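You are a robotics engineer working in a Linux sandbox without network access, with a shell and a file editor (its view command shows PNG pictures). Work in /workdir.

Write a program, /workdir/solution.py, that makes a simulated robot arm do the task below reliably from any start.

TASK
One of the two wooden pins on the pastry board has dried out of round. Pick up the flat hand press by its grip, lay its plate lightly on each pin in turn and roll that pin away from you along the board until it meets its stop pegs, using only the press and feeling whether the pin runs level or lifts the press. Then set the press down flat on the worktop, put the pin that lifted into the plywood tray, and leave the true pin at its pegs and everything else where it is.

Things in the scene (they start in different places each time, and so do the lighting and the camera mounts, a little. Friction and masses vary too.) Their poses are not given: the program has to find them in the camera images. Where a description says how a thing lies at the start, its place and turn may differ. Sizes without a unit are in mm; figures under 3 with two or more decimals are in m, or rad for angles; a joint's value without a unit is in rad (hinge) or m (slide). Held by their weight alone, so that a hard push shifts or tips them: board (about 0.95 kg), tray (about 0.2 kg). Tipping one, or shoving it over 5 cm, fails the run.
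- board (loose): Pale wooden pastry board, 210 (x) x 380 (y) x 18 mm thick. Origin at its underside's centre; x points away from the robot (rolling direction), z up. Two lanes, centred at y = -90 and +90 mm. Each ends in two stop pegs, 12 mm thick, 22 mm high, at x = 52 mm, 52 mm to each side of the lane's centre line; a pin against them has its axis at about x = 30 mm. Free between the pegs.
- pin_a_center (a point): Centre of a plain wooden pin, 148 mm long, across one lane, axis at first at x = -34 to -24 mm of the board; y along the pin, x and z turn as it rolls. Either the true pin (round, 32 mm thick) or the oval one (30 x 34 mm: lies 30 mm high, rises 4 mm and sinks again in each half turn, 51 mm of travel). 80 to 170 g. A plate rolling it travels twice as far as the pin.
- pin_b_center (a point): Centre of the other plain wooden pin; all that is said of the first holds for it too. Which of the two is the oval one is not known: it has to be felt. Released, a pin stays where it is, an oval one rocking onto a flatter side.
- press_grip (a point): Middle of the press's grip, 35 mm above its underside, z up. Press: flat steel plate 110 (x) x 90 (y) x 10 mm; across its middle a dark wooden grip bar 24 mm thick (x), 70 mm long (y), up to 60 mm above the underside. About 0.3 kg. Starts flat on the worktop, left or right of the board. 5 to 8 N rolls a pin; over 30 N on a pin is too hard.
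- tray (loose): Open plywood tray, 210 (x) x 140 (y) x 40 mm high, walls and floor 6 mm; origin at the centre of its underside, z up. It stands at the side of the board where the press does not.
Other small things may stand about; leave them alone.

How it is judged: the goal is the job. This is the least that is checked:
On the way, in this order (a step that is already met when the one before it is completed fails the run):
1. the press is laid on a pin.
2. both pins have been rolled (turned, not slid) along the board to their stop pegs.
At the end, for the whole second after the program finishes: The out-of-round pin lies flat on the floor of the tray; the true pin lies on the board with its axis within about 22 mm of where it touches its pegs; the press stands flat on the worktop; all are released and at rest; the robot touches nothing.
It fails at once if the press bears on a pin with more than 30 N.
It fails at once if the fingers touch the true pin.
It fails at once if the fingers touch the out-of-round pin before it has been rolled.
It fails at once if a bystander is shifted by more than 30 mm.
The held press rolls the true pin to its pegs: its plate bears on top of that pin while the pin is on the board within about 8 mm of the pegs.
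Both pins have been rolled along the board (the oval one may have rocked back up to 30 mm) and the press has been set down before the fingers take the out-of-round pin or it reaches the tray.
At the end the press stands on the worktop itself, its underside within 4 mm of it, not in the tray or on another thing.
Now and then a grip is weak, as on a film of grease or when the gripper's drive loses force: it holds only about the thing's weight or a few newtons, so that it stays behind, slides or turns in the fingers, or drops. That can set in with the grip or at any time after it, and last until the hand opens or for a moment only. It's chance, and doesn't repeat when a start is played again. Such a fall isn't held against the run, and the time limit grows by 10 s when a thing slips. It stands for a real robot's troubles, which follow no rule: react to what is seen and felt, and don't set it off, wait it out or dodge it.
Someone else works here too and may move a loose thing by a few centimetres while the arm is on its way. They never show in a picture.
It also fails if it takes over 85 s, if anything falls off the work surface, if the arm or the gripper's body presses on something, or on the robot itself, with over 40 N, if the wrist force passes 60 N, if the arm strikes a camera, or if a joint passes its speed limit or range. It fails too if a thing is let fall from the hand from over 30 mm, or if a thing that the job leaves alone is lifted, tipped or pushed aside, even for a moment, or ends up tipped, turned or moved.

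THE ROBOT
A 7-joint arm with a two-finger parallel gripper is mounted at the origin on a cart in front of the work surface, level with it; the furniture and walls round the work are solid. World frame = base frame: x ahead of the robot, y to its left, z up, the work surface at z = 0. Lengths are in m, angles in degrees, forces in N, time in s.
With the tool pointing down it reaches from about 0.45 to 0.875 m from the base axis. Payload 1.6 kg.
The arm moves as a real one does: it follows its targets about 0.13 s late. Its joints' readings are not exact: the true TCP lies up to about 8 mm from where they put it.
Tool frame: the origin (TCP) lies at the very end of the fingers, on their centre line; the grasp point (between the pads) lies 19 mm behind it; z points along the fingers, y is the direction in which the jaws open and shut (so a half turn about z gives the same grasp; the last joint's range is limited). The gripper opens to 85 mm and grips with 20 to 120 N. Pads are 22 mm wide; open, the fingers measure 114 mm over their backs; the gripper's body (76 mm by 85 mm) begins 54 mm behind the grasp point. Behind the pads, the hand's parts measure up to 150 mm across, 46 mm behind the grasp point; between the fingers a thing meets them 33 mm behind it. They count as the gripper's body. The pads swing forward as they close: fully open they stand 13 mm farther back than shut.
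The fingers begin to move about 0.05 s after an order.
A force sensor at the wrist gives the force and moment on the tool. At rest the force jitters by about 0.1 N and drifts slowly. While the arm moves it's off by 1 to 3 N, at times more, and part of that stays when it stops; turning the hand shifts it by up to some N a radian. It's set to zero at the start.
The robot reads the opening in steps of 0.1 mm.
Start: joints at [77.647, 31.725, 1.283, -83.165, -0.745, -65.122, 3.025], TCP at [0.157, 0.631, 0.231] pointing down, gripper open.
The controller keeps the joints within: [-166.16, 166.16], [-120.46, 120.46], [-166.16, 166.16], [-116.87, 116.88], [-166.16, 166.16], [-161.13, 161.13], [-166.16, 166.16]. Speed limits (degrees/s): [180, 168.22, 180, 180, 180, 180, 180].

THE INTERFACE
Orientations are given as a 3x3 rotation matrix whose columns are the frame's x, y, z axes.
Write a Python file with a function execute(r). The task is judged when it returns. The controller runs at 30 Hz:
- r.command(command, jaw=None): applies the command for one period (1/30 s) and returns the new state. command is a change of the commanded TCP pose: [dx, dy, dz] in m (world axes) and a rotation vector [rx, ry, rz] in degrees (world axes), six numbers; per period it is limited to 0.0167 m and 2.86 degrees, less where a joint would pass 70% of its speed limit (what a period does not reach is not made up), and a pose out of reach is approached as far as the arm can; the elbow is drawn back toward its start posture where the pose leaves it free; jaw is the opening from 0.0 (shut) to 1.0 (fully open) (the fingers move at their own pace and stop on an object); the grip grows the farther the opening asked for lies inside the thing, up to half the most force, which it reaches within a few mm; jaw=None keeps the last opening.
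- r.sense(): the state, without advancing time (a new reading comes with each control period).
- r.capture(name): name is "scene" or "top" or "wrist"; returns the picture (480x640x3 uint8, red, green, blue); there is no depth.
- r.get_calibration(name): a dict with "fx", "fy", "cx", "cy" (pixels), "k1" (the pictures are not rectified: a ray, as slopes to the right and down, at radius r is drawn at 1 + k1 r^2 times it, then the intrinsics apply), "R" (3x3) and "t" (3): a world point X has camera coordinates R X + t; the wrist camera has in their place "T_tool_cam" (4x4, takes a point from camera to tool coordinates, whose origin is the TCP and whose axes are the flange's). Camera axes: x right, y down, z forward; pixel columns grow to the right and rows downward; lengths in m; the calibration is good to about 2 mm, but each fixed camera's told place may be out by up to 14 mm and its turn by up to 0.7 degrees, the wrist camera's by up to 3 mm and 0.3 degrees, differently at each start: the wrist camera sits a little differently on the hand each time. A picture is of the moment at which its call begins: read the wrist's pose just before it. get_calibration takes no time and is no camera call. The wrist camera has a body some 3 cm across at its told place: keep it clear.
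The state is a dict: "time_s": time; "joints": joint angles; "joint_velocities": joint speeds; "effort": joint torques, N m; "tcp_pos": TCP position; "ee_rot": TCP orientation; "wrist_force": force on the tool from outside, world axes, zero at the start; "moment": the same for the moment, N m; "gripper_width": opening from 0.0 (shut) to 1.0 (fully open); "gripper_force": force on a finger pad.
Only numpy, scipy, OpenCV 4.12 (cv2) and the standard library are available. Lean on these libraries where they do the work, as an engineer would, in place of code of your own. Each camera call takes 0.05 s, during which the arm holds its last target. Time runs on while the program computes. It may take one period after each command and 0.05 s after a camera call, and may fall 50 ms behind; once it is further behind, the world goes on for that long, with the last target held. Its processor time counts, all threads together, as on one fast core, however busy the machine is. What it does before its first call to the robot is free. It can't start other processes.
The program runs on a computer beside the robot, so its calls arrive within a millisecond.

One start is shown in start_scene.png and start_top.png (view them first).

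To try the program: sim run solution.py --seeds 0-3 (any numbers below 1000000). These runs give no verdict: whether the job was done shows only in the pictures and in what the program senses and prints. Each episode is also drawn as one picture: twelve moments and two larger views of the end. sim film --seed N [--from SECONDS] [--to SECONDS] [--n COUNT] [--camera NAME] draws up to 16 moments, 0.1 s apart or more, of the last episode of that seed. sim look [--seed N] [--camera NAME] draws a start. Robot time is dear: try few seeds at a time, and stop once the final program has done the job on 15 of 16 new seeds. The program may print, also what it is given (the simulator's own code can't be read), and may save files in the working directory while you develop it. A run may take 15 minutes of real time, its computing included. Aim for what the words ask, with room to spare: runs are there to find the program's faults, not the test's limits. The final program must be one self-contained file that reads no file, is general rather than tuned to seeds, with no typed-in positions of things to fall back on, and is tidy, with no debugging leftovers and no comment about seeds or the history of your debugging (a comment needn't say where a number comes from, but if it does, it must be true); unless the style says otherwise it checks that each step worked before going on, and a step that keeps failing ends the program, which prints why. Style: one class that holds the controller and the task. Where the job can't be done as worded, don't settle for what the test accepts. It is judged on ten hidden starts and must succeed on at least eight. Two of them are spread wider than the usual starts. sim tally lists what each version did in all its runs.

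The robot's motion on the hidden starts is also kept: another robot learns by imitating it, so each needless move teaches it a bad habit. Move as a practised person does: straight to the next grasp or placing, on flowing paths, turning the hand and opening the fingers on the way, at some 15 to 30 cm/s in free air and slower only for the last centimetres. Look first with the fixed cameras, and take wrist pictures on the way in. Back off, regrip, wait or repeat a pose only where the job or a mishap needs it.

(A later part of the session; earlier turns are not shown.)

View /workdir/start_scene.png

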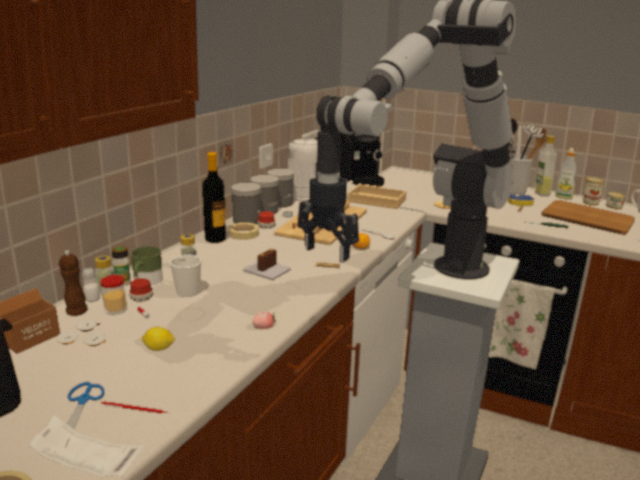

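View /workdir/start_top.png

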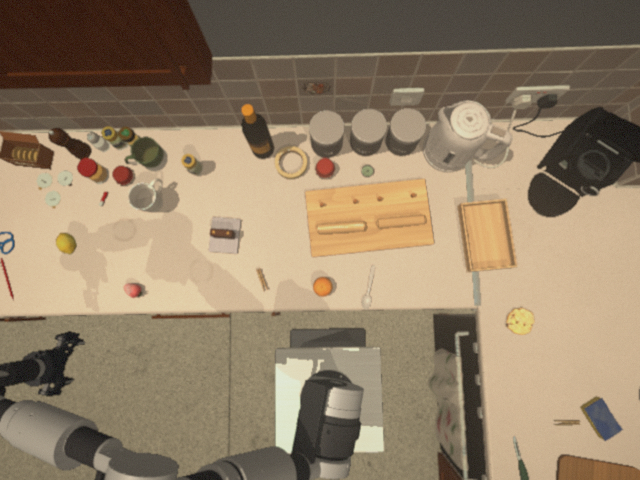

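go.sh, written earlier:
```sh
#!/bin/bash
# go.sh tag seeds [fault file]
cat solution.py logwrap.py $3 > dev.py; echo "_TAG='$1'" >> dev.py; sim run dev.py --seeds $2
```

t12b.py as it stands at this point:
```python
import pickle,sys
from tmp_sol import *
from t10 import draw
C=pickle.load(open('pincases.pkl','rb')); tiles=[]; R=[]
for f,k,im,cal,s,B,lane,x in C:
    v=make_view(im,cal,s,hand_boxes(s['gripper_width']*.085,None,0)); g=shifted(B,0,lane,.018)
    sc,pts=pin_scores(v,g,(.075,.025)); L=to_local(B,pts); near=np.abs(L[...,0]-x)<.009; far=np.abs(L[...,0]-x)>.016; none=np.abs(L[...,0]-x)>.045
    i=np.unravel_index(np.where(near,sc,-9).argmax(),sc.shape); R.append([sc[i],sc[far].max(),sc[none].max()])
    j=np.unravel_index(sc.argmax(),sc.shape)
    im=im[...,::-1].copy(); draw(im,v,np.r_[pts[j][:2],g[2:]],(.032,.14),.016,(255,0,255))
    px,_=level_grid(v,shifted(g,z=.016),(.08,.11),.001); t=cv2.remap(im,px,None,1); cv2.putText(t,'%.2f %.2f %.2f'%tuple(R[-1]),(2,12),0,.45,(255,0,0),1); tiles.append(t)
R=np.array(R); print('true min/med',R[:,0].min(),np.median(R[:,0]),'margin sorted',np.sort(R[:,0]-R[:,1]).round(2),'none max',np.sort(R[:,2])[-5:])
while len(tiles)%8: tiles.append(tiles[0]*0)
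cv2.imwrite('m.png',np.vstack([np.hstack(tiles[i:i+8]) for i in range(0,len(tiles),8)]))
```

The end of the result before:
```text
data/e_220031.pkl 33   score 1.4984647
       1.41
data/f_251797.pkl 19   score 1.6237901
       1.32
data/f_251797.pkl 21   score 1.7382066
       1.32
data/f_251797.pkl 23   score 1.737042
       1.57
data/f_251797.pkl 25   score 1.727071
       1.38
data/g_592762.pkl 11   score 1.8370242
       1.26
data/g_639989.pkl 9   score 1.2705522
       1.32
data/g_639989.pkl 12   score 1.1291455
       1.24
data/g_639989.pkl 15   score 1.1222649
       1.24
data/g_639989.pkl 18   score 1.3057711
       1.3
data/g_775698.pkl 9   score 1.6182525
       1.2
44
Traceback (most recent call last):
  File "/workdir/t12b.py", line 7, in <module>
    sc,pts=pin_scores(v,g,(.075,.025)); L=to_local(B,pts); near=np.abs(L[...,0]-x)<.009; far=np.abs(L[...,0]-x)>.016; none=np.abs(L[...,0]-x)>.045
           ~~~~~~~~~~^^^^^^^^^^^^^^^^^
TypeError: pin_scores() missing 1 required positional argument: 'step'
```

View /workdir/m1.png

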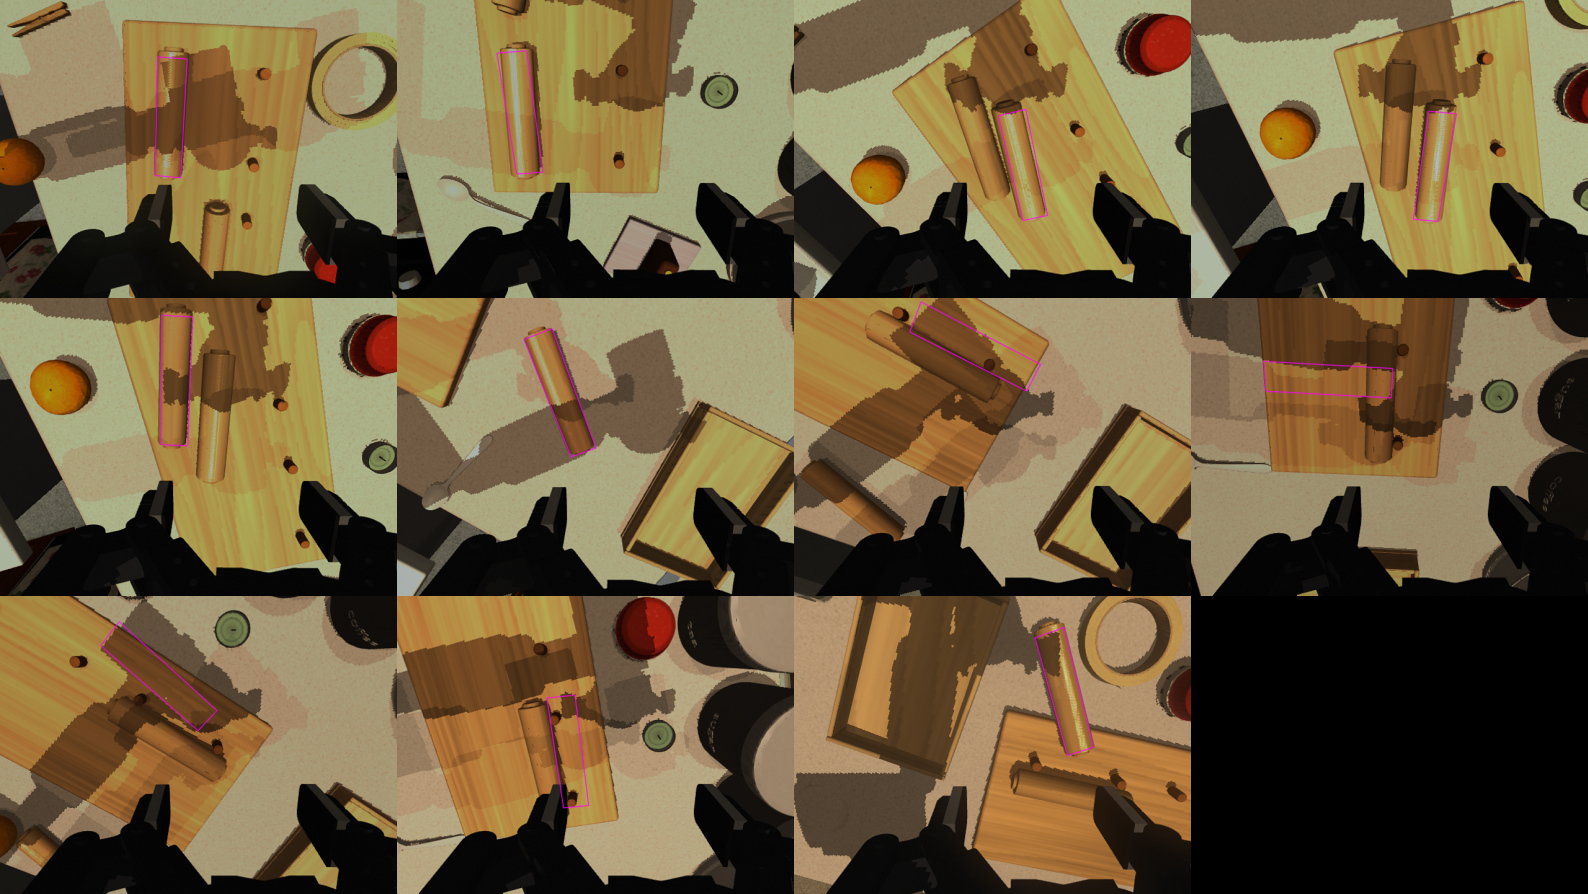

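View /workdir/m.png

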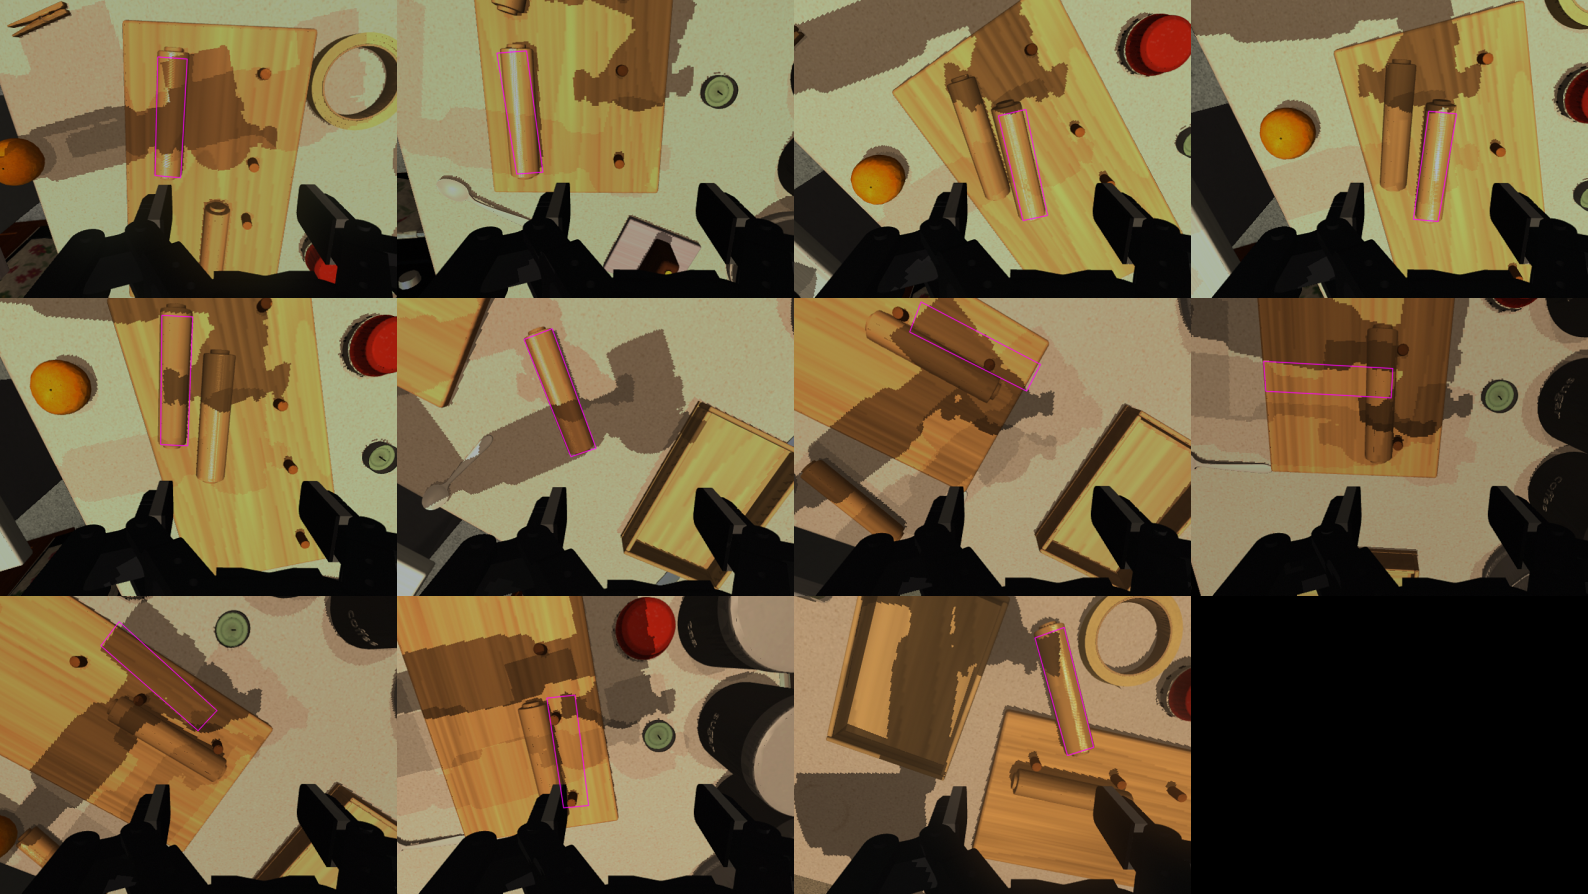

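```bash
cd /workdir; sed -i 's/(.075,.025))/(.075,.008),.001)/' t12b.py; python3 t12b.py
```

View /workdir/m.png

```text
true min/med 0.20123309 1.6041492 margin sorted [-0.72 -0.51 -0.25 -0.04  0.07  0.1   0.15  0.28  0.35  0.37  0.37  0.37  0.37  0.4   0.41  0.42  0.42  0.42  0.44  0.45  0.45  0.45  0.46  0.46  0.48  0.48
  0.49  0.49  0.49  0.5   0.55  0.56  0.56  0.57  0.58  0.58  0.63  0.65  0.73  0.73  0.74  0.81  0.84  1.09] none max [0.9911 1.0295 1.0334 1.2787 1.3354]
```

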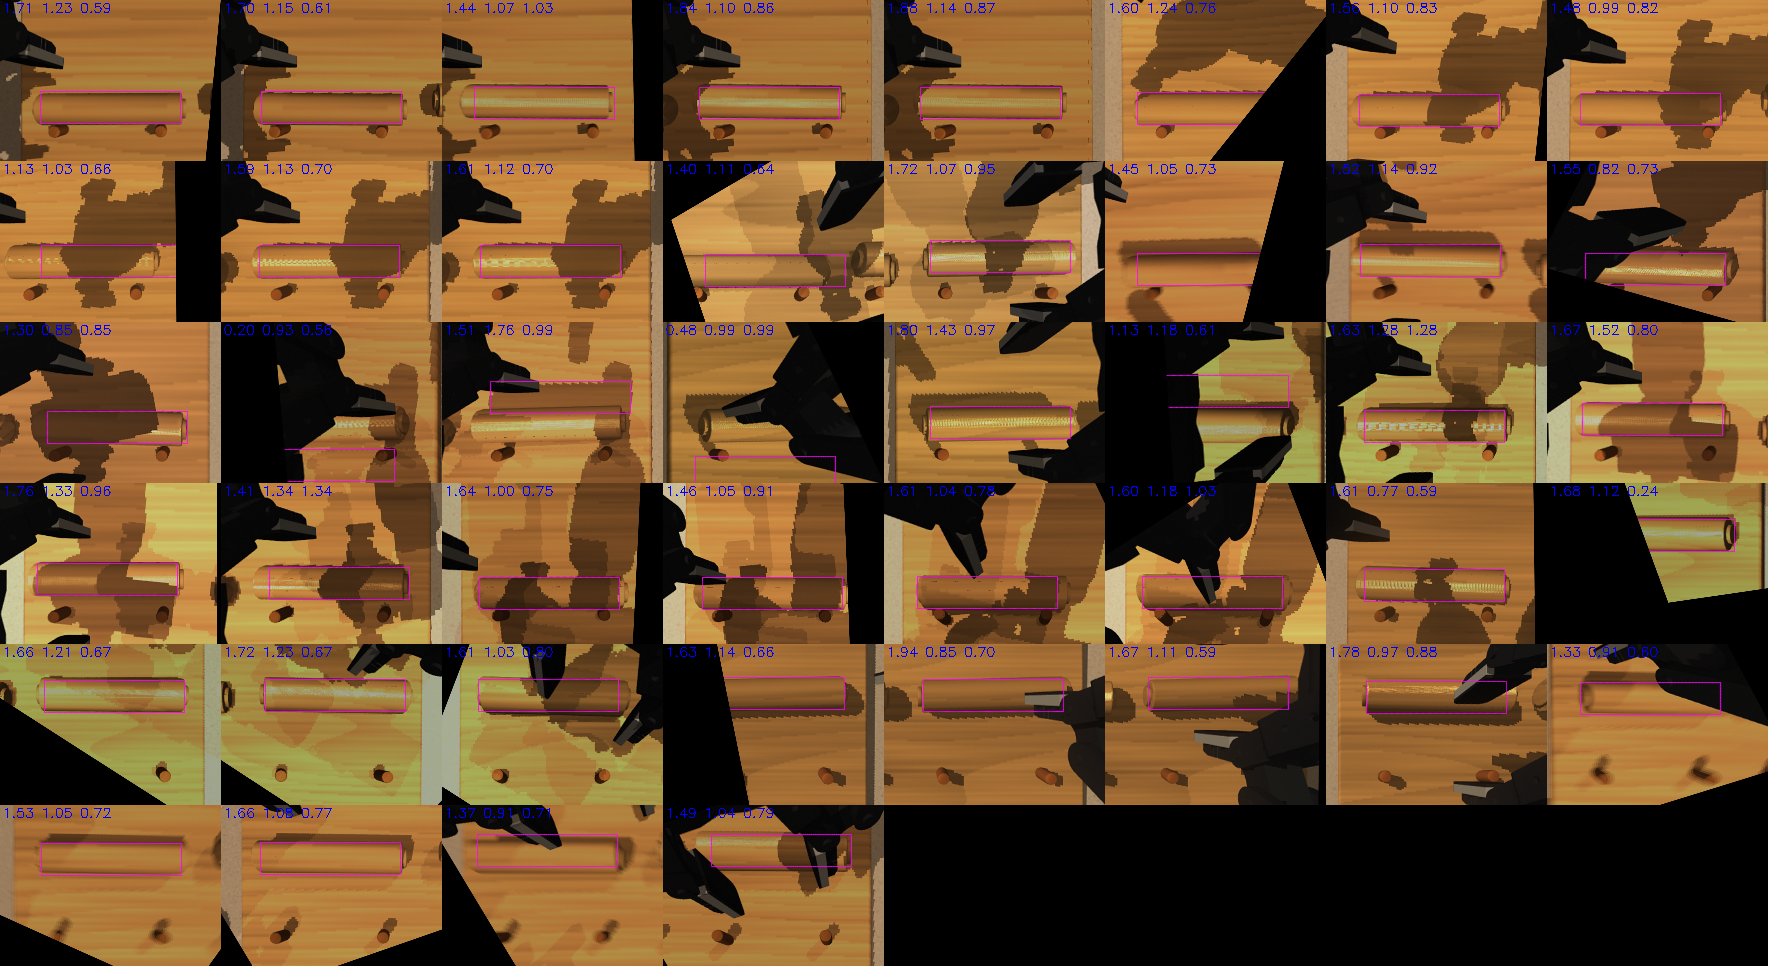

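```bash
cd /workdir && cat solution.py
```

```bash
cd /workdir && diff solution.py tmp_sol.py; cat go.sh; cat logwrap.py; sim tally
```

```text
"""Roll two pins with a hand press, feel which one is out of round, and put that one in the tray.

Lengths are in m and angles in rad.  A pose is [x, y, z, yaw]: for a thing, the middle of its
underside; for the hand, which always points down, the TCP and the heading of the tool's x axis.
A step that goes wrong raises RuntimeError and is tried again from wherever things then are.
"""
import itertools
from collections import deque
from types import SimpleNamespace

import cv2
import numpy as np
from scipy import ndimage, optimize

# The things.
BOARD = np.array([0.210, 0.380, 0.018])
TRAY = np.array([0.210, 0.140, 0.040])
TRAY_WALL = 0.006
PLATE = np.array([0.110, 0.090, 0.010])
GRIP = np.array([0.024, 0.070, 0.060])
RIVET_SPACING = 0.044           # of the two brass rivets on top of the grip
RIVET_HEIGHT = 0.061
PIN = np.array([0.032, 0.148, 0.032])
PIN_BARREL = 0.140              # a pin's length without the stubs at its ends
THICKNESS = {"press": GRIP[0], "pin": PIN[0]}
LANES = {"left": 0.090, "right": -0.090}
PIN_START_X = -0.029
PIN_STOP_X = 0.030
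OVAL_HALF_TURN = 0.051

# The robot.
PERIOD = 1 / 30
JAW_RANGE = 0.085
INNER_REACH = 0.452
WRIST_RANGE = np.radians(148)   # of the hand's heading, either way from pointing away from the base
SOUND_GRIP = 50.0               # N on a pad; a full grip reads about 60
SENSOR_TO_PLATE = 0.21          # lever arm of a sideways force on the held plate

# How the job is done.
TRAVEL_SPEED = 0.27
TURN_SPEED = 1.2
RAMP_TIME = 0.45
LOWER_SPEED = 0.14
TOUCH_SPEED = 0.006
ROLL_SPEED = 0.033
ROLL_FORCE = 7.0
PRESS_OPENING = 0.065
PIN_OPENING = 0.068
PRESS_HANG = 0.019              # of the held press's underside below the TCP
PIN_HANG = 0.004                # likewise for the held pin
CARRY_HEIGHT = 0.085            # of the underside of what is carried
PIN_LIKENESS = 0.88             # least score of a real pin in clear view
TRIES = 5

LOG_LEVEL = np.log(np.arange(256, dtype=np.float32) + 1.5)


# ---------------------------------------------------------------- geometry

def turn(yaw):
    c, s = np.cos(yaw), np.sin(yaw)
    return np.array([[c, -s, 0.0], [s, c, 0.0], [0.0, 0.0, 1.0]])


def to_world(pose, points):
    return np.asarray(points) @ turn(pose[3]).T + pose[:3]


def to_local(pose, points):
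    return (np.asarray(points) - pose[:3]) @ turn(pose[3])


def shifted(pose, x=0.0, y=0.0, z=0.0, yaw=0.0):
    """The pose moved along its own axes and then turned."""
    return np.append(to_world(pose, [x, y, z]), pose[3] + yaw)


def nearest_half_turn(yaw, to):
    return to + (yaw - to + np.pi / 2) % np.pi - np.pi / 2


def covers(pose, size, points, margin=0.0):
    """Which points lie over a box's footprint, grown by a margin."""
    return np.all(np.abs(to_local(pose, points)[..., :2]) < size[:2] / 2 + margin, axis=-1)


def corners(pose, size):
    return to_world(pose, np.array([[1, 1, 0], [1, -1, 0], [-1, -1, 0], [-1, 1, 0]]) * size / 2)


def hand_pose(state):
    return np.append(state["tcp_pos"], np.arctan2(state["ee_rot"][1, 0], state["ee_rot"][0, 0]))


def progress(time, duration, ramp_time):
    """The share done of a move at steady speed with a smooth ramp at either end."""
    def covered(t):
        on_ramp = np.clip(t, 0.0, ramp_time)
        return (on_ramp - ramp_time / np.pi * np.sin(np.pi * on_ramp / ramp_time)) / 2 + max(t - ramp_time, 0.0)

    cruise = duration - ramp_time
    return (covered(time) - covered(time - cruise)) / cruise


# ---------------------------------------------------------------- pictures

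def make_view(image, calibration, state, hidden_boxes=()):
    """A picture as log-colour channels, with its camera; `blind` is NaN where the boxes hide it."""
    if "T_tool_cam" in calibration:
        mount = np.asarray(calibration["T_tool_cam"])
        axes = state["ee_rot"] @ mount[:3, :3]
        eye = state["tcp_pos"] + state["ee_rot"] @ mount[:3, 3]
    else:
        axes = np.asarray(calibration["R"]).T
        eye = -axes @ calibration["t"]
    red, green, blue = (cv2.LUT(plane, LOG_LEVEL) for plane in cv2.split(image))
    view = SimpleNamespace(
        axes=axes, eye=eye, hand=hand_pose(state), k1=calibration["k1"],
        focal=np.array([calibration["fx"], calibration["fy"]]),
        centre=np.array([calibration["cx"], calibration["cy"]]),
        light=green, redness=red - green, yellowness=(red + green) / 2 - blue, blind=np.zeros_like(green))
    for box in hidden_boxes:
        points = np.array(list(itertools.product(*box))) @ state["ee_rot"].T + state["tcp_pos"]
        cv2.fillConvexPoly(view.blind, cv2.convexHull(project(view, points).astype(np.int32)), np.nan)
    return view


def hand_boxes(opening, held, hang):
    """The hand and what it holds, as boxes (x, y and z ranges) in the tool frame."""
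    inner, outer = opening / 2 - 0.003, opening / 2 + 0.012
    boxes = [((-0.02, 0.022), (-0.045, 0.045), (-0.12, -0.088))]
    for sign in (1, -1):
        boxes.append(((-0.014, 0.014), (sign * inner, sign * outer), (-0.05, 0.0)))
        boxes.append(((-0.018, 0.018), (sign * inner, sign * 0.07), (-0.11, -0.042)))
    if held == "press":
        boxes.append(((-0.051, 0.051), (-0.06, 0.06), (hang - PLATE[2], hang)))
        boxes.append(((-0.04, 0.04), (-0.016, 0.016), (hang - GRIP[2], hang)))
    elif held == "pin":
        boxes.append(((-0.085, 0.085), (-0.02, 0.02), (hang - PIN[2], hang)))
    return boxes


def project(view, points):
    local = (points - view.eye) @ view.axes
    slope = local[..., :2] / np.maximum(local[..., 2:], 0.01)
    radius2 = slope[..., :1] ** 2 + slope[..., 1:] ** 2
    return (slope * (1 + view.k1 * radius2) * view.focal + view.centre).astype(np.float32)


def sample(channel, pixels):
    return cv2.remap(channel, pixels, None, cv2.INTER_LINEAR, borderValue=np.nan)


def level_grid(view, pose, half_size, step):
    """Pixels and world points of a level grid round a pose, with rows along the pose's x axis."""
    x, y = (step * np.arange(-round(half / step), round(half / step) + 1) for half in half_size)
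    axes = turn(pose[3])
    points = pose[:3] + x[:, None, None] * axes[:, 0] + y[None, :, None] * axes[:, 1]
    return project(view, points), points


def ramp(values, low, high):
    """0 at low, 1 at high, and 0 where nothing is seen."""
    return np.nan_to_num(np.clip((values - low) / (high - low), 0, 1))


def patch(size, yaw, step, radius):
    """A turned rectangle drawn as a filter kernel."""
    x, y = np.mgrid[-radius:radius + 1, -radius:radius + 1] * step
    along = np.abs(x * np.cos(yaw) + y * np.sin(yaw))
    across = np.abs(y * np.cos(yaw) - x * np.sin(yaw))
    return ramp(size[0] / 2 - along, -step / 2, step / 2) * ramp(size[1] / 2 - across, -step / 2, step / 2)


def contrast(image, inside, outside):
    """The mean under one kernel less the mean under another, at every pixel."""
    return cv2.filter2D(image, -1, inside / inside.sum() - outside / outside.sum())


def mean_under(image, kernel):
    return cv2.filter2D(image, -1, kernel / kernel.sum())


# ---------------------------------------------------------------- finding things from the top

def survey(view):
    """Rough poses of the board, the tray and the press in the top picture."""
    step = 0.005

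    def plan(z, *channels):
        """The reachable worktop at one height: points, and channels relative to its usual colour."""
        pixels, points = level_grid(view, np.array([0.55, 0.0, z, 0.0]), (0.32, 0.76), step)
        maps = [sample(channel, pixels) for channel in channels]
        return points, *(values - np.nanmedian(values[30:-30, 30:-30]) for values in maps)

    def best_pose(name, score_for, degrees, points, least):
        maps = np.array([score_for(yaw) for yaw in np.radians(degrees)])
        if maps.max() < least:
            raise RuntimeError(f"the {name} is not to be seen")
        k, row, column = np.unravel_index(maps.argmax(), maps.shape)
        return np.array([*points[row, column, :2], 0.0, np.radians(degrees[k])])

    def find_wood(name, size, degrees, beside=None):
        points, yellowness = plan(0.85 * size[2], view.yellowness)
        wood = ramp(yellowness, 0.06, 0.18)
        if beside is not None:
            wood[covers(beside, BOARD, points, 0.008)] = 0
        radius = int(np.hypot(*size[:2]) / 2 / step) + 5

        def score_for(yaw):
            inside = patch(size, yaw, step, radius)
            return contrast(wood, inside, patch(size + 0.032, yaw, step, radius) - inside)

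        return fit_box(view, best_pose(name, score_for, degrees, points, 0.45), size, 0.012, 0.0)[0]

    board = find_wood("board", BOARD, np.arange(-42, 43, 6))
    tray = find_wood("tray", TRAY, np.arange(-90, 90, 9), board)

    points, light, redness, yellowness = plan(GRIP[2] - 0.005, view.light, view.redness, view.yellowness)
    dark_wood = ramp(-light, 0.25, 0.6) * ramp(redness, 0.03, 0.13)
    steel = ramp(light, -1.1, -0.7) * ramp(-yellowness, -0.12, -0.02)
    local = to_local(board, points)
    away_from_tray = -np.sign(to_local(board, tray[:3])[1]) * local[..., 1]
    allowed = (away_from_tray > BOARD[1] / 2) & (np.abs(local[..., 0]) < 0.3)

    def press_score(yaw):
        grip, rim, plate = (patch(size, yaw, step, 15) for size in (GRIP, GRIP + 0.03, PLATE))
        return allowed * contrast(dark_wood, grip, rim - grip) * mean_under(steel, np.maximum(plate - rim, 0))

    return board, tray, best_pose("press", press_score, np.arange(-90, 90, 10), points, 0.25)


# ---------------------------------------------------------------- finding things from close by

def outline(view, pose, size, spacing):
    """Points on the silhouette of a box and their outward normals, in the box's frame."""
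    eye = to_local(pose, view.eye)
    points, normals = [], []
    for axis, sign in itertools.product((0, 1), (1, -1)):
        half = size[1 - axis] / 2 - 0.008
        normal = sign * np.eye(3)[axis]
        height = 0.0 if sign * eye[axis] > size[axis] / 2 else size[2]
        side = np.outer(np.arange(-half, half, spacing), np.eye(3)[1 - axis]) + normal * size / 2 + [0, 0, height]
        points.append(side)
        normals.append(np.broadcast_to(normal, side.shape))
    return np.vstack(points), np.vstack(normals)


def wood_edges(view, pose, points, directions, reach, step):
    """Offsets along each point's direction, and how much the yellowness falls at each."""
    count = round(reach / step) + 3
    offsets = step * np.arange(-count, count + 1)
    probes = to_world(pose, points[:, None] + directions[:, None] * offsets[:, None])
    profiles = sample(view.yellowness + view.blind, project(view, probes))
    falls = ndimage.correlate1d(profiles, np.array([1, 1, 1, 0, -1, -1, -1]) / 3, axis=1)
    return offsets[3:-3], np.nan_to_num(falls[:, 3:-3])


def fit_box(view, guess, size, reach, yaw_trust=0.15):
    """Pose of a wooden box within reach of a guess, and along which of its axes it was seen.

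    Along an axis whose sides are out of sight, the guess stands.
    """
    spacing = 0.008
    points, normals = outline(view, guess, size, spacing)
    candidates = []
    for yaw in np.radians([0, -4, 4, -8, 8]):
        pose = shifted(guess, yaw=yaw)
        offsets, falls = wood_edges(view, pose, points, np.abs(normals), reach, 0.002)
        votes = ramp(falls * normals.sum(axis=1, keepdims=True), 0.05, 0.2)
        lengths = ndimage.gaussian_filter1d(np.abs(normals[:, :2]).T @ votes * spacing, 1.0, axis=1)
        seen = lengths.max(axis=1) > 0.035
        candidates.append((lengths.max(axis=1).sum() - 0.2 * abs(yaw), seen,
                           shifted(pose, *(seen * offsets[lengths.argmax(axis=1)]))))
    _, seen, pose = max(candidates, key=lambda candidate: candidate[0])

    points, normals = outline(view, pose, size, spacing / 2)
    offsets, falls = wood_edges(view, pose, points, normals, 0.009, 0.001)
    found = offsets[falls.argmax(axis=1)]
    good = (falls.max(axis=1) > 0.08) & (np.abs(found) < 0.0085) & (np.abs(normals[:, :2]) @ seen > 0)
    if good.sum() < 8:
        return guess, np.zeros(2, bool)
    jacobian = np.vstack([np.column_stack([normals[:, :2], np.cross(points, normals)[:, 2]])[good],
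                          np.diag([0.1, 0.1, yaw_trust])])
    wanted = np.r_[found[good], 0.0, 0.0, yaw_trust * (guess[3] - pose[3])]
    x, y, yaw = optimize.least_squares(lambda change: jacobian @ change - wanted, np.zeros(3), lambda _: jacobian.copy(),
                                       loss="soft_l1", f_scale=0.001, max_nfev=15).x
    return shifted(pose, x, y, yaw=yaw), seen


def find_rivets(view, pose, reach):
    """Bright brass spots ringed by dark red wood, as world points at a pose's height, best first."""
    step = 0.001
    pixels, points = level_grid(view, pose, (reach + 0.009,) * 2, step)
    light = np.nan_to_num(sample(view.light, pixels), nan=LOG_LEVEL[-1])
    redness, yellowness = (np.nan_to_num(sample(channel, pixels)) for channel in (view.redness, view.yellowness))
    distance = np.hypot(*np.mgrid[-9:10, -9:10]) * step
    disc, ring = 1.0 * (distance < 0.0045), 1.0 * ((distance > 0.0062) & (distance < 0.009))
    brighter = contrast(light, disc, ring)
    brassier = contrast(yellowness - 1.5 * redness, disc, ring)
    least_red = cv2.erode(cv2.blur(redness, (3, 3)), ring.astype(np.uint8))
    strength = 0.3 * brighter + brassier
    peaks = ((strength == cv2.dilate(strength, np.ones((9, 9))))
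             & (brighter > 0.25) & (brassier > 0.15) & (least_red > 0.15))
    spots = []
    for row, column in np.argwhere(peaks[9:-9, 9:-9]) + 9:
        window = np.s_[row - 4:row + 5, column - 4:column + 5]
        weight = np.maximum(strength[window] - 0.6 * strength[row, column], 0)
        spots.append((strength[row, column], np.tensordot(weight, points[window], 2) / weight.sum()))
    return [point for _, point in sorted(spots, key=lambda spot: -spot[0])]


def find_press(view, guess, reach, height_reach):
    """Pose of the press from the rivets on its grip, whose spacing also tells its height."""
    top = shifted(guess, z=RIVET_HEIGHT)
    for a, b in itertools.combinations(find_rivets(view, top, reach + RIVET_SPACING / 2)[:4], 2):
        middle = view.eye + RIVET_SPACING / np.linalg.norm(a - b) * ((a + b) / 2 - view.eye)
        if abs(middle[2] - top[2]) < height_reach:
            yaw = np.arctan2(b[1] - a[1], b[0] - a[0]) + np.pi / 2
            return np.append(middle - [0, 0, RIVET_HEIGHT], nearest_half_turn(yaw, guess[3]))
    return None


def pin_scores(view, guess, reach, step):
    """How much each point within reach (across, along) of a guess looks like a pin's centre.

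    A pin lies along its y axis and shows two straight sides, which stop at its two ends.
    """
    axis = shifted(guess, z=PIN[2] / 2)
    across, along, half_length, stub = (round(length / step) for length in (0.024, 0.1, PIN_BARREL / 2, 0.016))
    pixels, points = level_grid(view, axis, np.add(reach, (across * step, along * step)), step)
    light = sample(view.light + view.blind, pixels)
< truncated lines 333-659 >
...(self.board, pin[:3])[0], PIN_STOP_X)
            if self.pin_x[lane] < PIN_STOP_X - 0.016:
                self.unrolled.add(lane)
        self.pins_disturbed = False

    # ------------------------------------------------------------ handling the oval pin

    def pick_up_oval(self):
        searched = self.astray
        on_board = to_local(self.board, self.oval[:3])
        self.opening = PIN_OPENING

        def watch(view):
            if not searched:
                self.board, _ = fit_box(view, self.board, BOARD, 0.06)
                self.oval = shifted(self.board, *on_board)
            found = find_pin(view, self.oval, (0.03, 0.008), 20.0)
            if found is not None:
                self.oval = found
            return found is not None

        def over_pin():
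            return shifted(self.oval, z=PIN[2] + 0.02, yaw=np.pi / 2)

        self.astray = True
        if not self.approach(over_pin, self.worktop_z + CARRY_HEIGHT + 0.02, watch, (0.5,)):
            raise RuntimeError("the oval pin is not where it was")
        span = to_world(self.oval, np.outer(np.linspace(-1, 1, 11), [self.opening / 2 + 0.012, 0, 0]))
        if covers(self.pin_pose(self.true_lane), PIN, span, 0.016).any():
            raise RuntimeError("the oval pin cannot be taken without touching the true one")
        self.grasp("pin", self.oval[2], PIN_HANG, gently=searched)

    def lay_oval_in_tray(self):
        expected = self.tray = self.board + self.tray_from_board
        seen = np.zeros(2, bool)

        def watch(view):
            """The tray's ends are often out of sight; its sides do if they are where the top camera put them."""
            self.tray, seen_now = fit_box(view, self.tray, TRAY, 0.06)
            seen[:] |= seen_now
            return seen.all() or (seen[1] and abs(to_local(expected, self.tray[:3])[1]) < 0.012)

        def over_tray():
            return shifted(self.tray, z=TRAY[2] + self.hang + 0.015)

        if not self.approach(over_tray, self.worktop_z + CARRY_HEIGHT + 0.02, watch, (0.9, 0.5)):
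            if not watch(self.overlook(shifted(self.goal, 0.02, 0.04), 0.18)):
                raise RuntimeError("the tray is not to be seen")
            self.approach(over_tray, self.goal[2], watch, ())
        floor = self.tray[2] + TRAY_WALL + self.hang
        self.feel_down(floor, 0.007)
        gap = self.state["tcp_pos"][2] - floor
        if gap > 0.028:
            raise RuntimeError("the pin met the tray's rim")
        self.release(PIN[0] + 0.022)
        self.oval = shifted(self.tray, z=TRAY_WALL, yaw=np.pi / 2)
        self.stroke([0.0, 0.0, 0.09, 0.0], 0.2)
        self.move()
        if gap > 0.008 and find_pin(self.look(), self.oval, (0.048, 0.024), 3.0) is None:
            self.astray = True
            raise RuntimeError("the pin is not seen lying in the tray")

    def search_for_oval(self):
        self.opening = PIN_OPENING
        view = self.overlook(np.r_[self.oval[:3], self.goal[3]], 0.2)
        self.board, _ = fit_box(view, self.board, BOARD, 0.03)
        self.tray, _ = fit_box(view, self.board + self.tray_from_board, TRAY, 0.06)
        guess = np.r_[self.oval[:2], self.worktop_z + BOARD[2] / 2, 0.0]
        found = find_stray_pin(view, guess, (0.15, 0.15), 90, self.pin_pose(self.true_lane))
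        if found is None:
            raise RuntimeError("the oval pin is not to be seen")
        found[2] = self.worktop_z + max(BOARD[2] * covers(self.board, BOARD, found[:3]),
                                        TRAY_WALL * covers(self.tray, TRAY, found[:3]))
        self.oval = found

    # ------------------------------------------------------------ the hand

    def grasp(self, name, underside, hang, gently):
        """Lower the open fingers round a thing and close them; gently if it may be lying aslant."""
        self.await_arrival()
        drop = underside + hang - self.goal[2]
        if gently:
            quick = self.stroke([0.0, 0.0, min(drop + 0.03, 0.0), 0.0], 0.08)
            self.stroke([0.0, 0.0, max(drop, -0.03), 0.0], 0.02, max(quick - 0.3, 0.0))
        else:
            self.stroke([0.0, 0.0, drop, 0.0], LOWER_SPEED)
        while self.time_to_go() > 0:
            self.tick()
            if self.feels_contact(4.0):
                self.halt()
                self.goal[2] = self.state["tcp_pos"][2] + 0.005
                if not gently:
                    raise RuntimeError(f"the fingers met something on the way down to the {name}")
        self.pause(0.07)
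        for _ in range(2):
            self.close(gently)
            excess = self.state["gripper_width"] * JAW_RANGE - THICKNESS[name]
            if -0.005 < excess < 0.012 and (gently or not self.grip_is_weak()):
                self.held, self.hang, self.astray = name, hang, False
                self.mind_grip_until = 0.0 if gently else self.now + 0.6
                return
            self.release(THICKNESS[name] + 0.025)
        raise RuntimeError(f"the grip on the {name} is not sound")

    def close(self, gently):
        """Shut the fingers.  Gently is slowly, with the hand rising if they force the thing down."""
        unloaded = self.state["wrist_force"][2]
        while gently and self.opening > 0.018 and self.state["gripper_force"] < SOUND_GRIP:
            self.opening -= 0.001 if self.state["gripper_force"] < 1.0 else 0.0004
            push = self.state["wrist_force"][2] - unloaded
            self.goal[2] += np.clip(0.001 * (push - 6.0), 0.0, 0.02) * PERIOD
            self.tick()
        self.opening, deadline = 0.0, self.now + 0.6
        while self.state["gripper_force"] < SOUND_GRIP and self.now < deadline:
            self.tick()
        self.pause(0.07)

    def release(self, opening):
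        self.held, self.loose, self.opening = None, False, opening
        self.pause(0.27)

    def grip_is_weak(self):
        return all(self.recent[-k]["gripper_force"] < SOUND_GRIP for k in (1, 2))

    def check_hold(self):
        """Notice that the fingers have closed through what they held, and note where it fell."""
        if self.held and self.state["gripper_width"] * JAW_RANGE < THICKNESS[self.held] - 0.008:
            name, self.held, self.loose, self.astray = self.held, None, False, True
            where = shifted(hand_pose(self.state), yaw=np.pi / 2)
            where[2] = self.worktop_z + BOARD[2] / 2
            if name == "pin":
                self.oval = where
            else:
                self.press = where
                self.pins_disturbed |= bool(covers(self.board, BOARD, where[:3], 0.04))
            raise RuntimeError(f"the {name} slipped out of the fingers")

    # ------------------------------------------------------------ seeing and feeling

    def look(self, camera="wrist"):
        state = self.robot.sense()
        image = self.robot.capture(camera)
        hidden = hand_boxes(state["gripper_width"] * JAW_RANGE, self.held, self.hang) if camera == "wrist" else ()
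        return make_view(image, self.robot.get_calibration(camera), state, hidden)

    def overlook(self, pose, height):
        """Take a wrist picture from high above a pose of the hand, for a wide view."""
        place = pose[:2] * max(INNER_REACH / np.linalg.norm(pose[:2]), 1.0)
        self.travel(np.r_[place, self.worktop_z + height, pose[3]], self.worktop_z + height)
        self.move()
        self.pause(0.1)
        return self.look()

    def unloaded_reading(self):
        """The wrist sensor's reading of a moment ago, before any touch that has just begun."""
        earlier = list(self.recent)[:-3]
        return SimpleNamespace(force=np.median([state["wrist_force"][2] for state in earlier]),
                               moment=np.median([state["moment"] for state in earlier], axis=0))

    def feels_contact(self, force):
        """Whether something pushes up on the hand, allowing for the sensor's noise at speed."""
        speed = np.linalg.norm(self.recent[-1]["tcp_pos"] - self.recent[-4]["tcp_pos"]) / (3 * PERIOD)
        return self.state["wrist_force"][2] - self.unloaded_reading().force > force + 40 * speed

    def feel_down(self, expected, doubt=0.0):
        """Lower the hand, slowing to a creep within doubt of the expected height, until its load touches.

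        Returns the wrist sensor's reading from before the touch.
        """
        speed, creep = 0.0, min(TOUCH_SPEED + doubt, 0.016)
        while not self.feels_contact(1.5):
            gap = max(self.goal[2] - expected - doubt, 0.0)
            speed = min(speed + 0.4 * PERIOD, creep + 1.5 * gap + 180 * gap ** 2, LOWER_SPEED)
            self.goal[2] -= speed * PERIOD
            if self.goal[2] < expected - doubt - 0.012:
                raise RuntimeError(f"the {self.held} met nothing where it should have")
            self.tick()
        self.halt()
        self.goal[2] = max(self.goal[2], self.state["tcp_pos"][2] - 0.001)
        return self.unloaded_reading()

    # ------------------------------------------------------------ moving

    @property
    def now(self):
        return self.robot.sense()["time_s"]

    def approach(self, target, height, watch, look_times):
        """Travel to target(), steering by wrist pictures that watch() gets at given times before arrival.

        Returns whether watch() recognised what it looks for, while the hand is still slowing, so
        that the next move flows on.  If it has not by then, the hand stops for one more picture.
        """
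        def look_and_steer():
            found = watch(self.look())
            change = target() - self.goal
            change[3] = nearest_half_turn(change[3], 0.0)
            self.stroke(change, 0.2, at_least=min(self.time_to_go(), 0.6))
            return found

        self.travel(target(), height)
        recognised = not look_times
        for time_to_go in look_times:
            self.move(time_to_go)
            recognised |= look_and_steer()
        if not recognised:
            self.move()
            recognised = look_and_steer()
        self.move(0.42)
        return recognised

    def travel(self, goal, height):
        """Plan overlapping strokes: up to a height, across while keeping clear of the base, and down.

        Of the goal's two headings, half a turn apart, the nearer one that the wrist allows is taken.
        """
        outward = np.arctan2(goal[1], goal[0])
        headings = [yaw for yaw in nearest_half_turn(goal[3], outward) + np.pi * np.arange(-1, 2)
                    if abs(yaw - outward) < WRIST_RANGE]
        heading = min(headings, key=lambda yaw: abs(yaw - self.goal[3]) + 0.2 * abs(yaw - outward))
        delay, rise = 0.0, max(height, goal[2]) - self.goal[2]
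        if rise > 0.002:
            delay = 0.5 * self.stroke([0.0, 0.0, rise, 0.0], 0.2)
        start, end = self.goal[:2], goal[:2]
        share = np.linspace(0.1, 0.9, 9)
        radii = np.linalg.norm(start + np.outer(share, end - start), axis=1)
        shortfall = min(INNER_REACH + 0.03, np.linalg.norm(start), np.linalg.norm(end)) - radii
        bow = max(np.max(shortfall / (4 * share * (1 - share))), 0.0) * (start + end) / np.linalg.norm(start + end)
        across = self.stroke(np.r_[end - start, 0.0, heading - self.goal[3]], TRAVEL_SPEED, delay, bow=np.r_[bow, 0, 0])
        drop = self.goal[2] - goal[2]
        if drop > 0.002:
            down = RAMP_TIME + drop / LOWER_SPEED
            self.stroke([0.0, 0.0, -drop, 0.0], LOWER_SPEED, delay + max(across + 0.35 - down, 0.0), at_least=down)

    def stroke(self, change, speed, delay=0.0, at_least=0.0, bow=0.0):
        """Add a smooth move on top of those under way; returns its duration."""
        ramp_time = RAMP_TIME
        cruise = max(np.linalg.norm(change[:3]) / speed, abs(change[3]) / TURN_SPEED, at_least - ramp_time)
        if cruise < ramp_time:
            cruise = ramp_time = max(np.sqrt(cruise * ramp_time), at_least / 2, 0.1)
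        self.strokes.append(SimpleNamespace(start=self.now + delay, duration=cruise + ramp_time,
                                            ramp_time=ramp_time, change=np.asarray(change), bow=bow))
        self.goal = self.goal + change
        return cruise + ramp_time

    def time_to_go(self):
        return max((stroke.start + stroke.duration - self.now for stroke in self.strokes), default=0.0)

    def move(self, time_to_go=0.0):
        """Carry out the planned strokes until only the given time of them is left, one period at least."""
        while True:
            self.tick()
            if self.held and self.now < self.mind_grip_until and self.grip_is_weak():
                self.loose, self.mind_grip_until = True, 0.0
                raise RuntimeError(f"the grip on the {self.held} has gone weak")
            if self.time_to_go() <= time_to_go:
                return

    def await_arrival(self):
        """Close to the base the arm has to swing its elbow aside; see that it gets there."""
        if np.linalg.norm(self.goal[:2]) < INNER_REACH - 0.005:
            self.move()
            deadline = self.now + 3.0
            while np.linalg.norm((hand_pose(self.state) - self.goal)[:3]) > 0.005:
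                if self.now > deadline:
                    raise RuntimeError("the place is out of reach")
                self.tick()

    def pause(self, duration):
        for _ in range(round(duration / PERIOD)):
            self.tick()

    def halt(self):
        self.strokes = []
        self.goal = self.sent[-1].copy()

    def tick(self):
        """Command one period of the planned motion."""
        time = self.now + PERIOD
        self.strokes = [stroke for stroke in self.strokes if stroke.start + stroke.duration > time]
        pose = self.goal.copy()
        for stroke in self.strokes:
            done = progress(time - stroke.start, stroke.duration, stroke.ramp_time)
            pose += (done - 1) * stroke.change + 4 * done * (1 - done) * stroke.bow
        step = pose - self.sent[-1]
        step[:3] *= 0.012 / max(np.linalg.norm(step[:3]), 0.012)
        step[3] = np.clip(step[3], -0.048, 0.048)
        self.sent.append(self.sent[-1] + step)
        tilt = np.degrees(np.cross(self.state["ee_rot"][:, 2], [0.0, 0.0, -1.0]))[:2]
        righting = 0.08 * (tilt - np.clip(tilt, -0.25, 0.25))
        self.state = self.robot.command([*step[:3], *righting, np.degrees(step[3])], self.opening / JAW_RANGE)
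        self.recent.append(self.state)
        self.make_up_lost_motion()
        self.check_hold()

    def make_up_lost_motion(self):
        """The arm drops what it cannot reach in a period; keep the record of what was sent true to it."""
        error = hand_pose(self.state) - self.sent[0]
        error[3] = nearest_half_turn(error[3], 0.0)
        scale = [1, 1, 1, 0.2]
        if np.linalg.norm(error * scale) > 0.004 + np.linalg.norm((self.sent[-1] - self.sent[0]) * scale):
            for pose in self.sent:
                pose += 0.2 * error


def execute(r):
    PinSorter(r).run_job()
```

```text
52a53,54
> STRAY_PIN_LIKENESS = 0.8
> DEBUG=1
327c329,330
<     A pin lies along its y axis and shows two straight sides, which stop at its two ends.
---
>     A pin lies along its y axis.  It shows two straight sides, which stop at its two ends, and is
>     shaded round: darker towards the sides than along the middle.
328a332,340
>     def cells(length):
>         return round(length / step)
> 
>     def both(values, distance, axis):
>         return np.roll(values, cells(distance), axis), np.roll(values, -cells(distance), axis)
> 
>     def along(values, length):
>         return cv2.blur(values, (cells(length) | 1, 1))
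> 
330,331c342,343
<     across, along, half_length, stub = (round(length / step) for length in (0.024, 0.1, PIN_BARREL / 2, 0.016))
<     pixels, points = level_grid(view, axis, np.add(reach, (across * step, along * step)), step)
---
>     border = (0.024, 0.1)
>     pixels, points = level_grid(view, axis, np.add(reach, border), step)
333,335d344
<     sides, ends = (np.sqrt(ramp(np.abs(ndimage.uniform_filter1d(
<         np.nan_to_num(np.gradient(light, step, axis=k)), round(0.007 / step), axis=1 - k)), 10, 120)) for k in (0, 1))
<     sides, ends = cv2.dilate(sides, np.ones((3, 1))), cv2.dilate(ends, np.ones((1, 3)))
337,343c346
<     radius = round(PIN[0] / 2 * np.hypot(1, eye[0] / eye[2]) / step)
< 
<     def both_sides(values):
<         return np.sqrt(np.abs(np.roll(values, radius, 0) * np.roll(values, -radius, 0)))
< 
<     def both_ends(values, distance):
<         return (np.roll(values, distance, 1) + np.roll(values, -distance, 1)) / 2
---
>     radius = PIN[0] / 2 * np.hypot(1, eye[0] / eye[2])
345,350c348,364
<     barrel = (2 * half_length - 1, 1)
<     in_sight = np.maximum(cv2.blur(np.isfinite(light).astype(np.float32), barrel), 0.25)
<     scores = (both_sides(cv2.blur(sides, barrel) / in_sight)
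<               + 0.6 * both_ends(cv2.blur(ends, (1, 2 * radius - 3)), half_length)
<               - 0.5 * both_ends(both_sides(cv2.blur(sides, (stub, 1))), half_length + stub))
<     inner = np.s_[across:-across, along:-along]
---
>     rise_across, rise_along = (np.nan_to_num(rise) for rise in np.gradient(light, step))
>     sides = np.abs(along(rise_across, 0.015)) - 0.7 * along(np.abs(rise_along), 0.015) * 0.5
>     ends = np.abs(cv2.blur(rise_along, (1, cells(0.009) | 1)))
>     sides = cv2.dilate(np.sqrt(ramp(sides, 8, 100)), np.ones((3, 1)))
>     ends = cv2.dilate(np.sqrt(ramp(ends, 10, 120)), np.ones((1, 3)))
>     strips = ndimage.uniform_filter1d(np.nan_to_num(light), 3, axis=0) + 0 * light
>     dome = sum(both(strips, 0.3 * radius, 0)) / 2 - sum(both(strips, 0.75 * radius, 0)) / 2
>     rounded = ramp(dome, 0.0, 0.1) * ramp(-dome, -0.6, -0.4)
> 
>     def pair(values):
>         return np.sqrt(np.abs(np.multiply(*both(values, radius, 0))))
> 
>     in_sight = np.maximum(along(np.isfinite(light).astype(np.float32), PIN_BARREL), 0.5)
>     scores = ((pair(along(sides, PIN_BARREL)) + 0.5 * along(rounded, PIN_BARREL)) / in_sight
>               + 0.25 * sum(both(cv2.blur(ends, (1, cells(0.027) | 1)), PIN_BARREL / 2, 1))
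>               - 0.25 * sum(both(pair(along(sides, 0.016)), PIN_BARREL / 2 + 0.016, 1)))
>     inner = np.s_[cells(border[0]):-cells(border[0]), cells(border[1]):-cells(border[1])]
364c378,381
<     best_score, best_pose = PIN_LIKENESS, None
---
>     step = 0.002
>     worktop = np.percentile(view.yellowness[(view.light > np.log(60)) & (view.blind == 0)][::17], 15)
>     wood = ramp(view.yellowness + view.blind, worktop + 0.1, worktop + 0.2)
>     best_score, best_pose = STRAY_PIN_LIKENESS, None
366c383,384
<         scores, points = pin_scores(view, shifted(guess, yaw=yaw), reach, 0.002)
---
>         turned = shifted(guess, yaw=yaw)
>         scores, points = pin_scores(view, turned, reach, step)
369,371c387,394
<         if scores.max() > best_score:
<             best_score = scores.max()
<             best_pose = np.r_[points.reshape(-1, 3)[scores.argmax(), :2], guess[2], guess[3] + yaw]
---
>         for _ in range(3):
>             row, column = np.unravel_index(scores.argmax(), scores.shape)
>             pose = np.append(points[row, column], turned[3])
>             wooden = np.nan_to_num(sample(wood, level_grid(view, pose, (0.012, 0.06), 0.004)[0])).mean() > 0.7
>             if wooden and scores[row, column] > best_score:
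>                 best_score, best_pose = scores[row, column], shifted(pose, z=-PIN[2] / 2)
>             scores[covers(pose, PIN, points)] = 0
>     if DEBUG: print('   score',best_score)
#!/bin/bash
# go.sh tag seeds [fault file]
cat solution.py logwrap.py $3 > dev.py; echo "_TAG='$1'" >> dev.py; sim run dev.py --seeds $2


# ---- development wrapper
_inner = execute
class _Log:
    def __init__(s, r): s.r = r; s.log = []; s.pics = []; s.cum = np.zeros(4)
    def sense(s): return s.r.sense()
    def get_calibration(s, n): return s.r.get_calibration(n)
    def capture(s, n):
        st = s.r.sense(); im = s.r.capture(n); s.pics.append((n, st, im)); return im
    def command(s, c, jaw=None):
        s.cum = s.cum + [c[0], c[1], c[2], np.radians(c[5])]
        st = s.r.command(c, _fault(s, jaw)); s.log.append((s.cum, jaw, st)); return st
def _fault(s, jaw): return jaw
def execute(r):
    import pickle, traceback
    np.set_printoptions(precision=4, suppress=True, linewidth=200)
    L = _Log(r); s0 = r.sense(); cal = {n: r.get_calibration(n) for n in ('top', 'wrist')}
    calls = []
    def spy(name):
        f = globals()[name]
        def g(*a):
            out = f(*a); calls.append((len(L.pics) - 1, name, [np.copy(x) for x in a[1:]], pickle.loads(pickle.dumps(out)))); return out
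        globals()[name] = g
    for n in ('fit_box', 'find_press', 'find_pin', 'find_stray_pin'): spy(n)
    try: _inner(L)
    except BaseException: print(traceback.format_exc())
    st = L.log[-1][2] if L.log else s0
    try: L.pics.append(('wrist', st, r.capture('wrist'))); L.pics.append(('top', st, r.capture('top')))
    except BaseException: pass
    name = 'data/%s_%06d.pkl' % (_TAG, int(abs(cal['top']['t']).sum() * 1e8) % 1000000)
    print('LOG', name, 'end', round(st['time_s'], 1))
    pickle.dump(dict(cal=cal, log=L.log, pics=L.pics, s0=s0, calls=calls), open(name, 'wb'))
version 1, probe0.py: 2 runs, on seeds 0-1; peak wrist force 0 N, highest fall 0 mm, largest shift of a thing to be left alone 0 mm
version 2, probe1.py: 3 runs, on seeds 20,24,44; peak wrist force 2 N, highest fall 0 mm, largest shift of a thing to be left alone 0 mm
version 3, dev.py: 2 runs, on seeds 1-2; peak wrist force 10 N, highest fall 0 mm, largest shift of a thing to be left alone 0 mm
version 4, dev.py: 3 runs, on seeds 0,11,28; peak wrist force 18 N, highest fall 0 mm, largest shift of a thing to be left alone 0 mm
version 5, dev.py: 3 runs, on seeds 24-25,45; peak wrist force 14 N, highest fall 0 mm, largest shift of a thing to be left alone 0 mm
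version 6, dev.py: 2 runs, on seeds 3-4; peak wrist force 70 N, highest fall 805 mm, largest shift of a thing to be left alone 931 mm
version 7, dev.py: 1 runs, on seeds 4; peak wrist force 43 N, highest fall 17 mm, largest shift of a thing to be left alone 66 mm
version 8, dev.py: 2 runs, on seeds 5-6; peak wrist force 61 N, highest fall 58 mm, largest shift of a thing to be left alone 32 mm
version 9, dev.py: 3 runs, on seeds 7-8,14; peak wrist force 65 N, highest fall 65 mm, largest shift of a thing to be left alone 1 mm
The program as it stands hasn't run.
```

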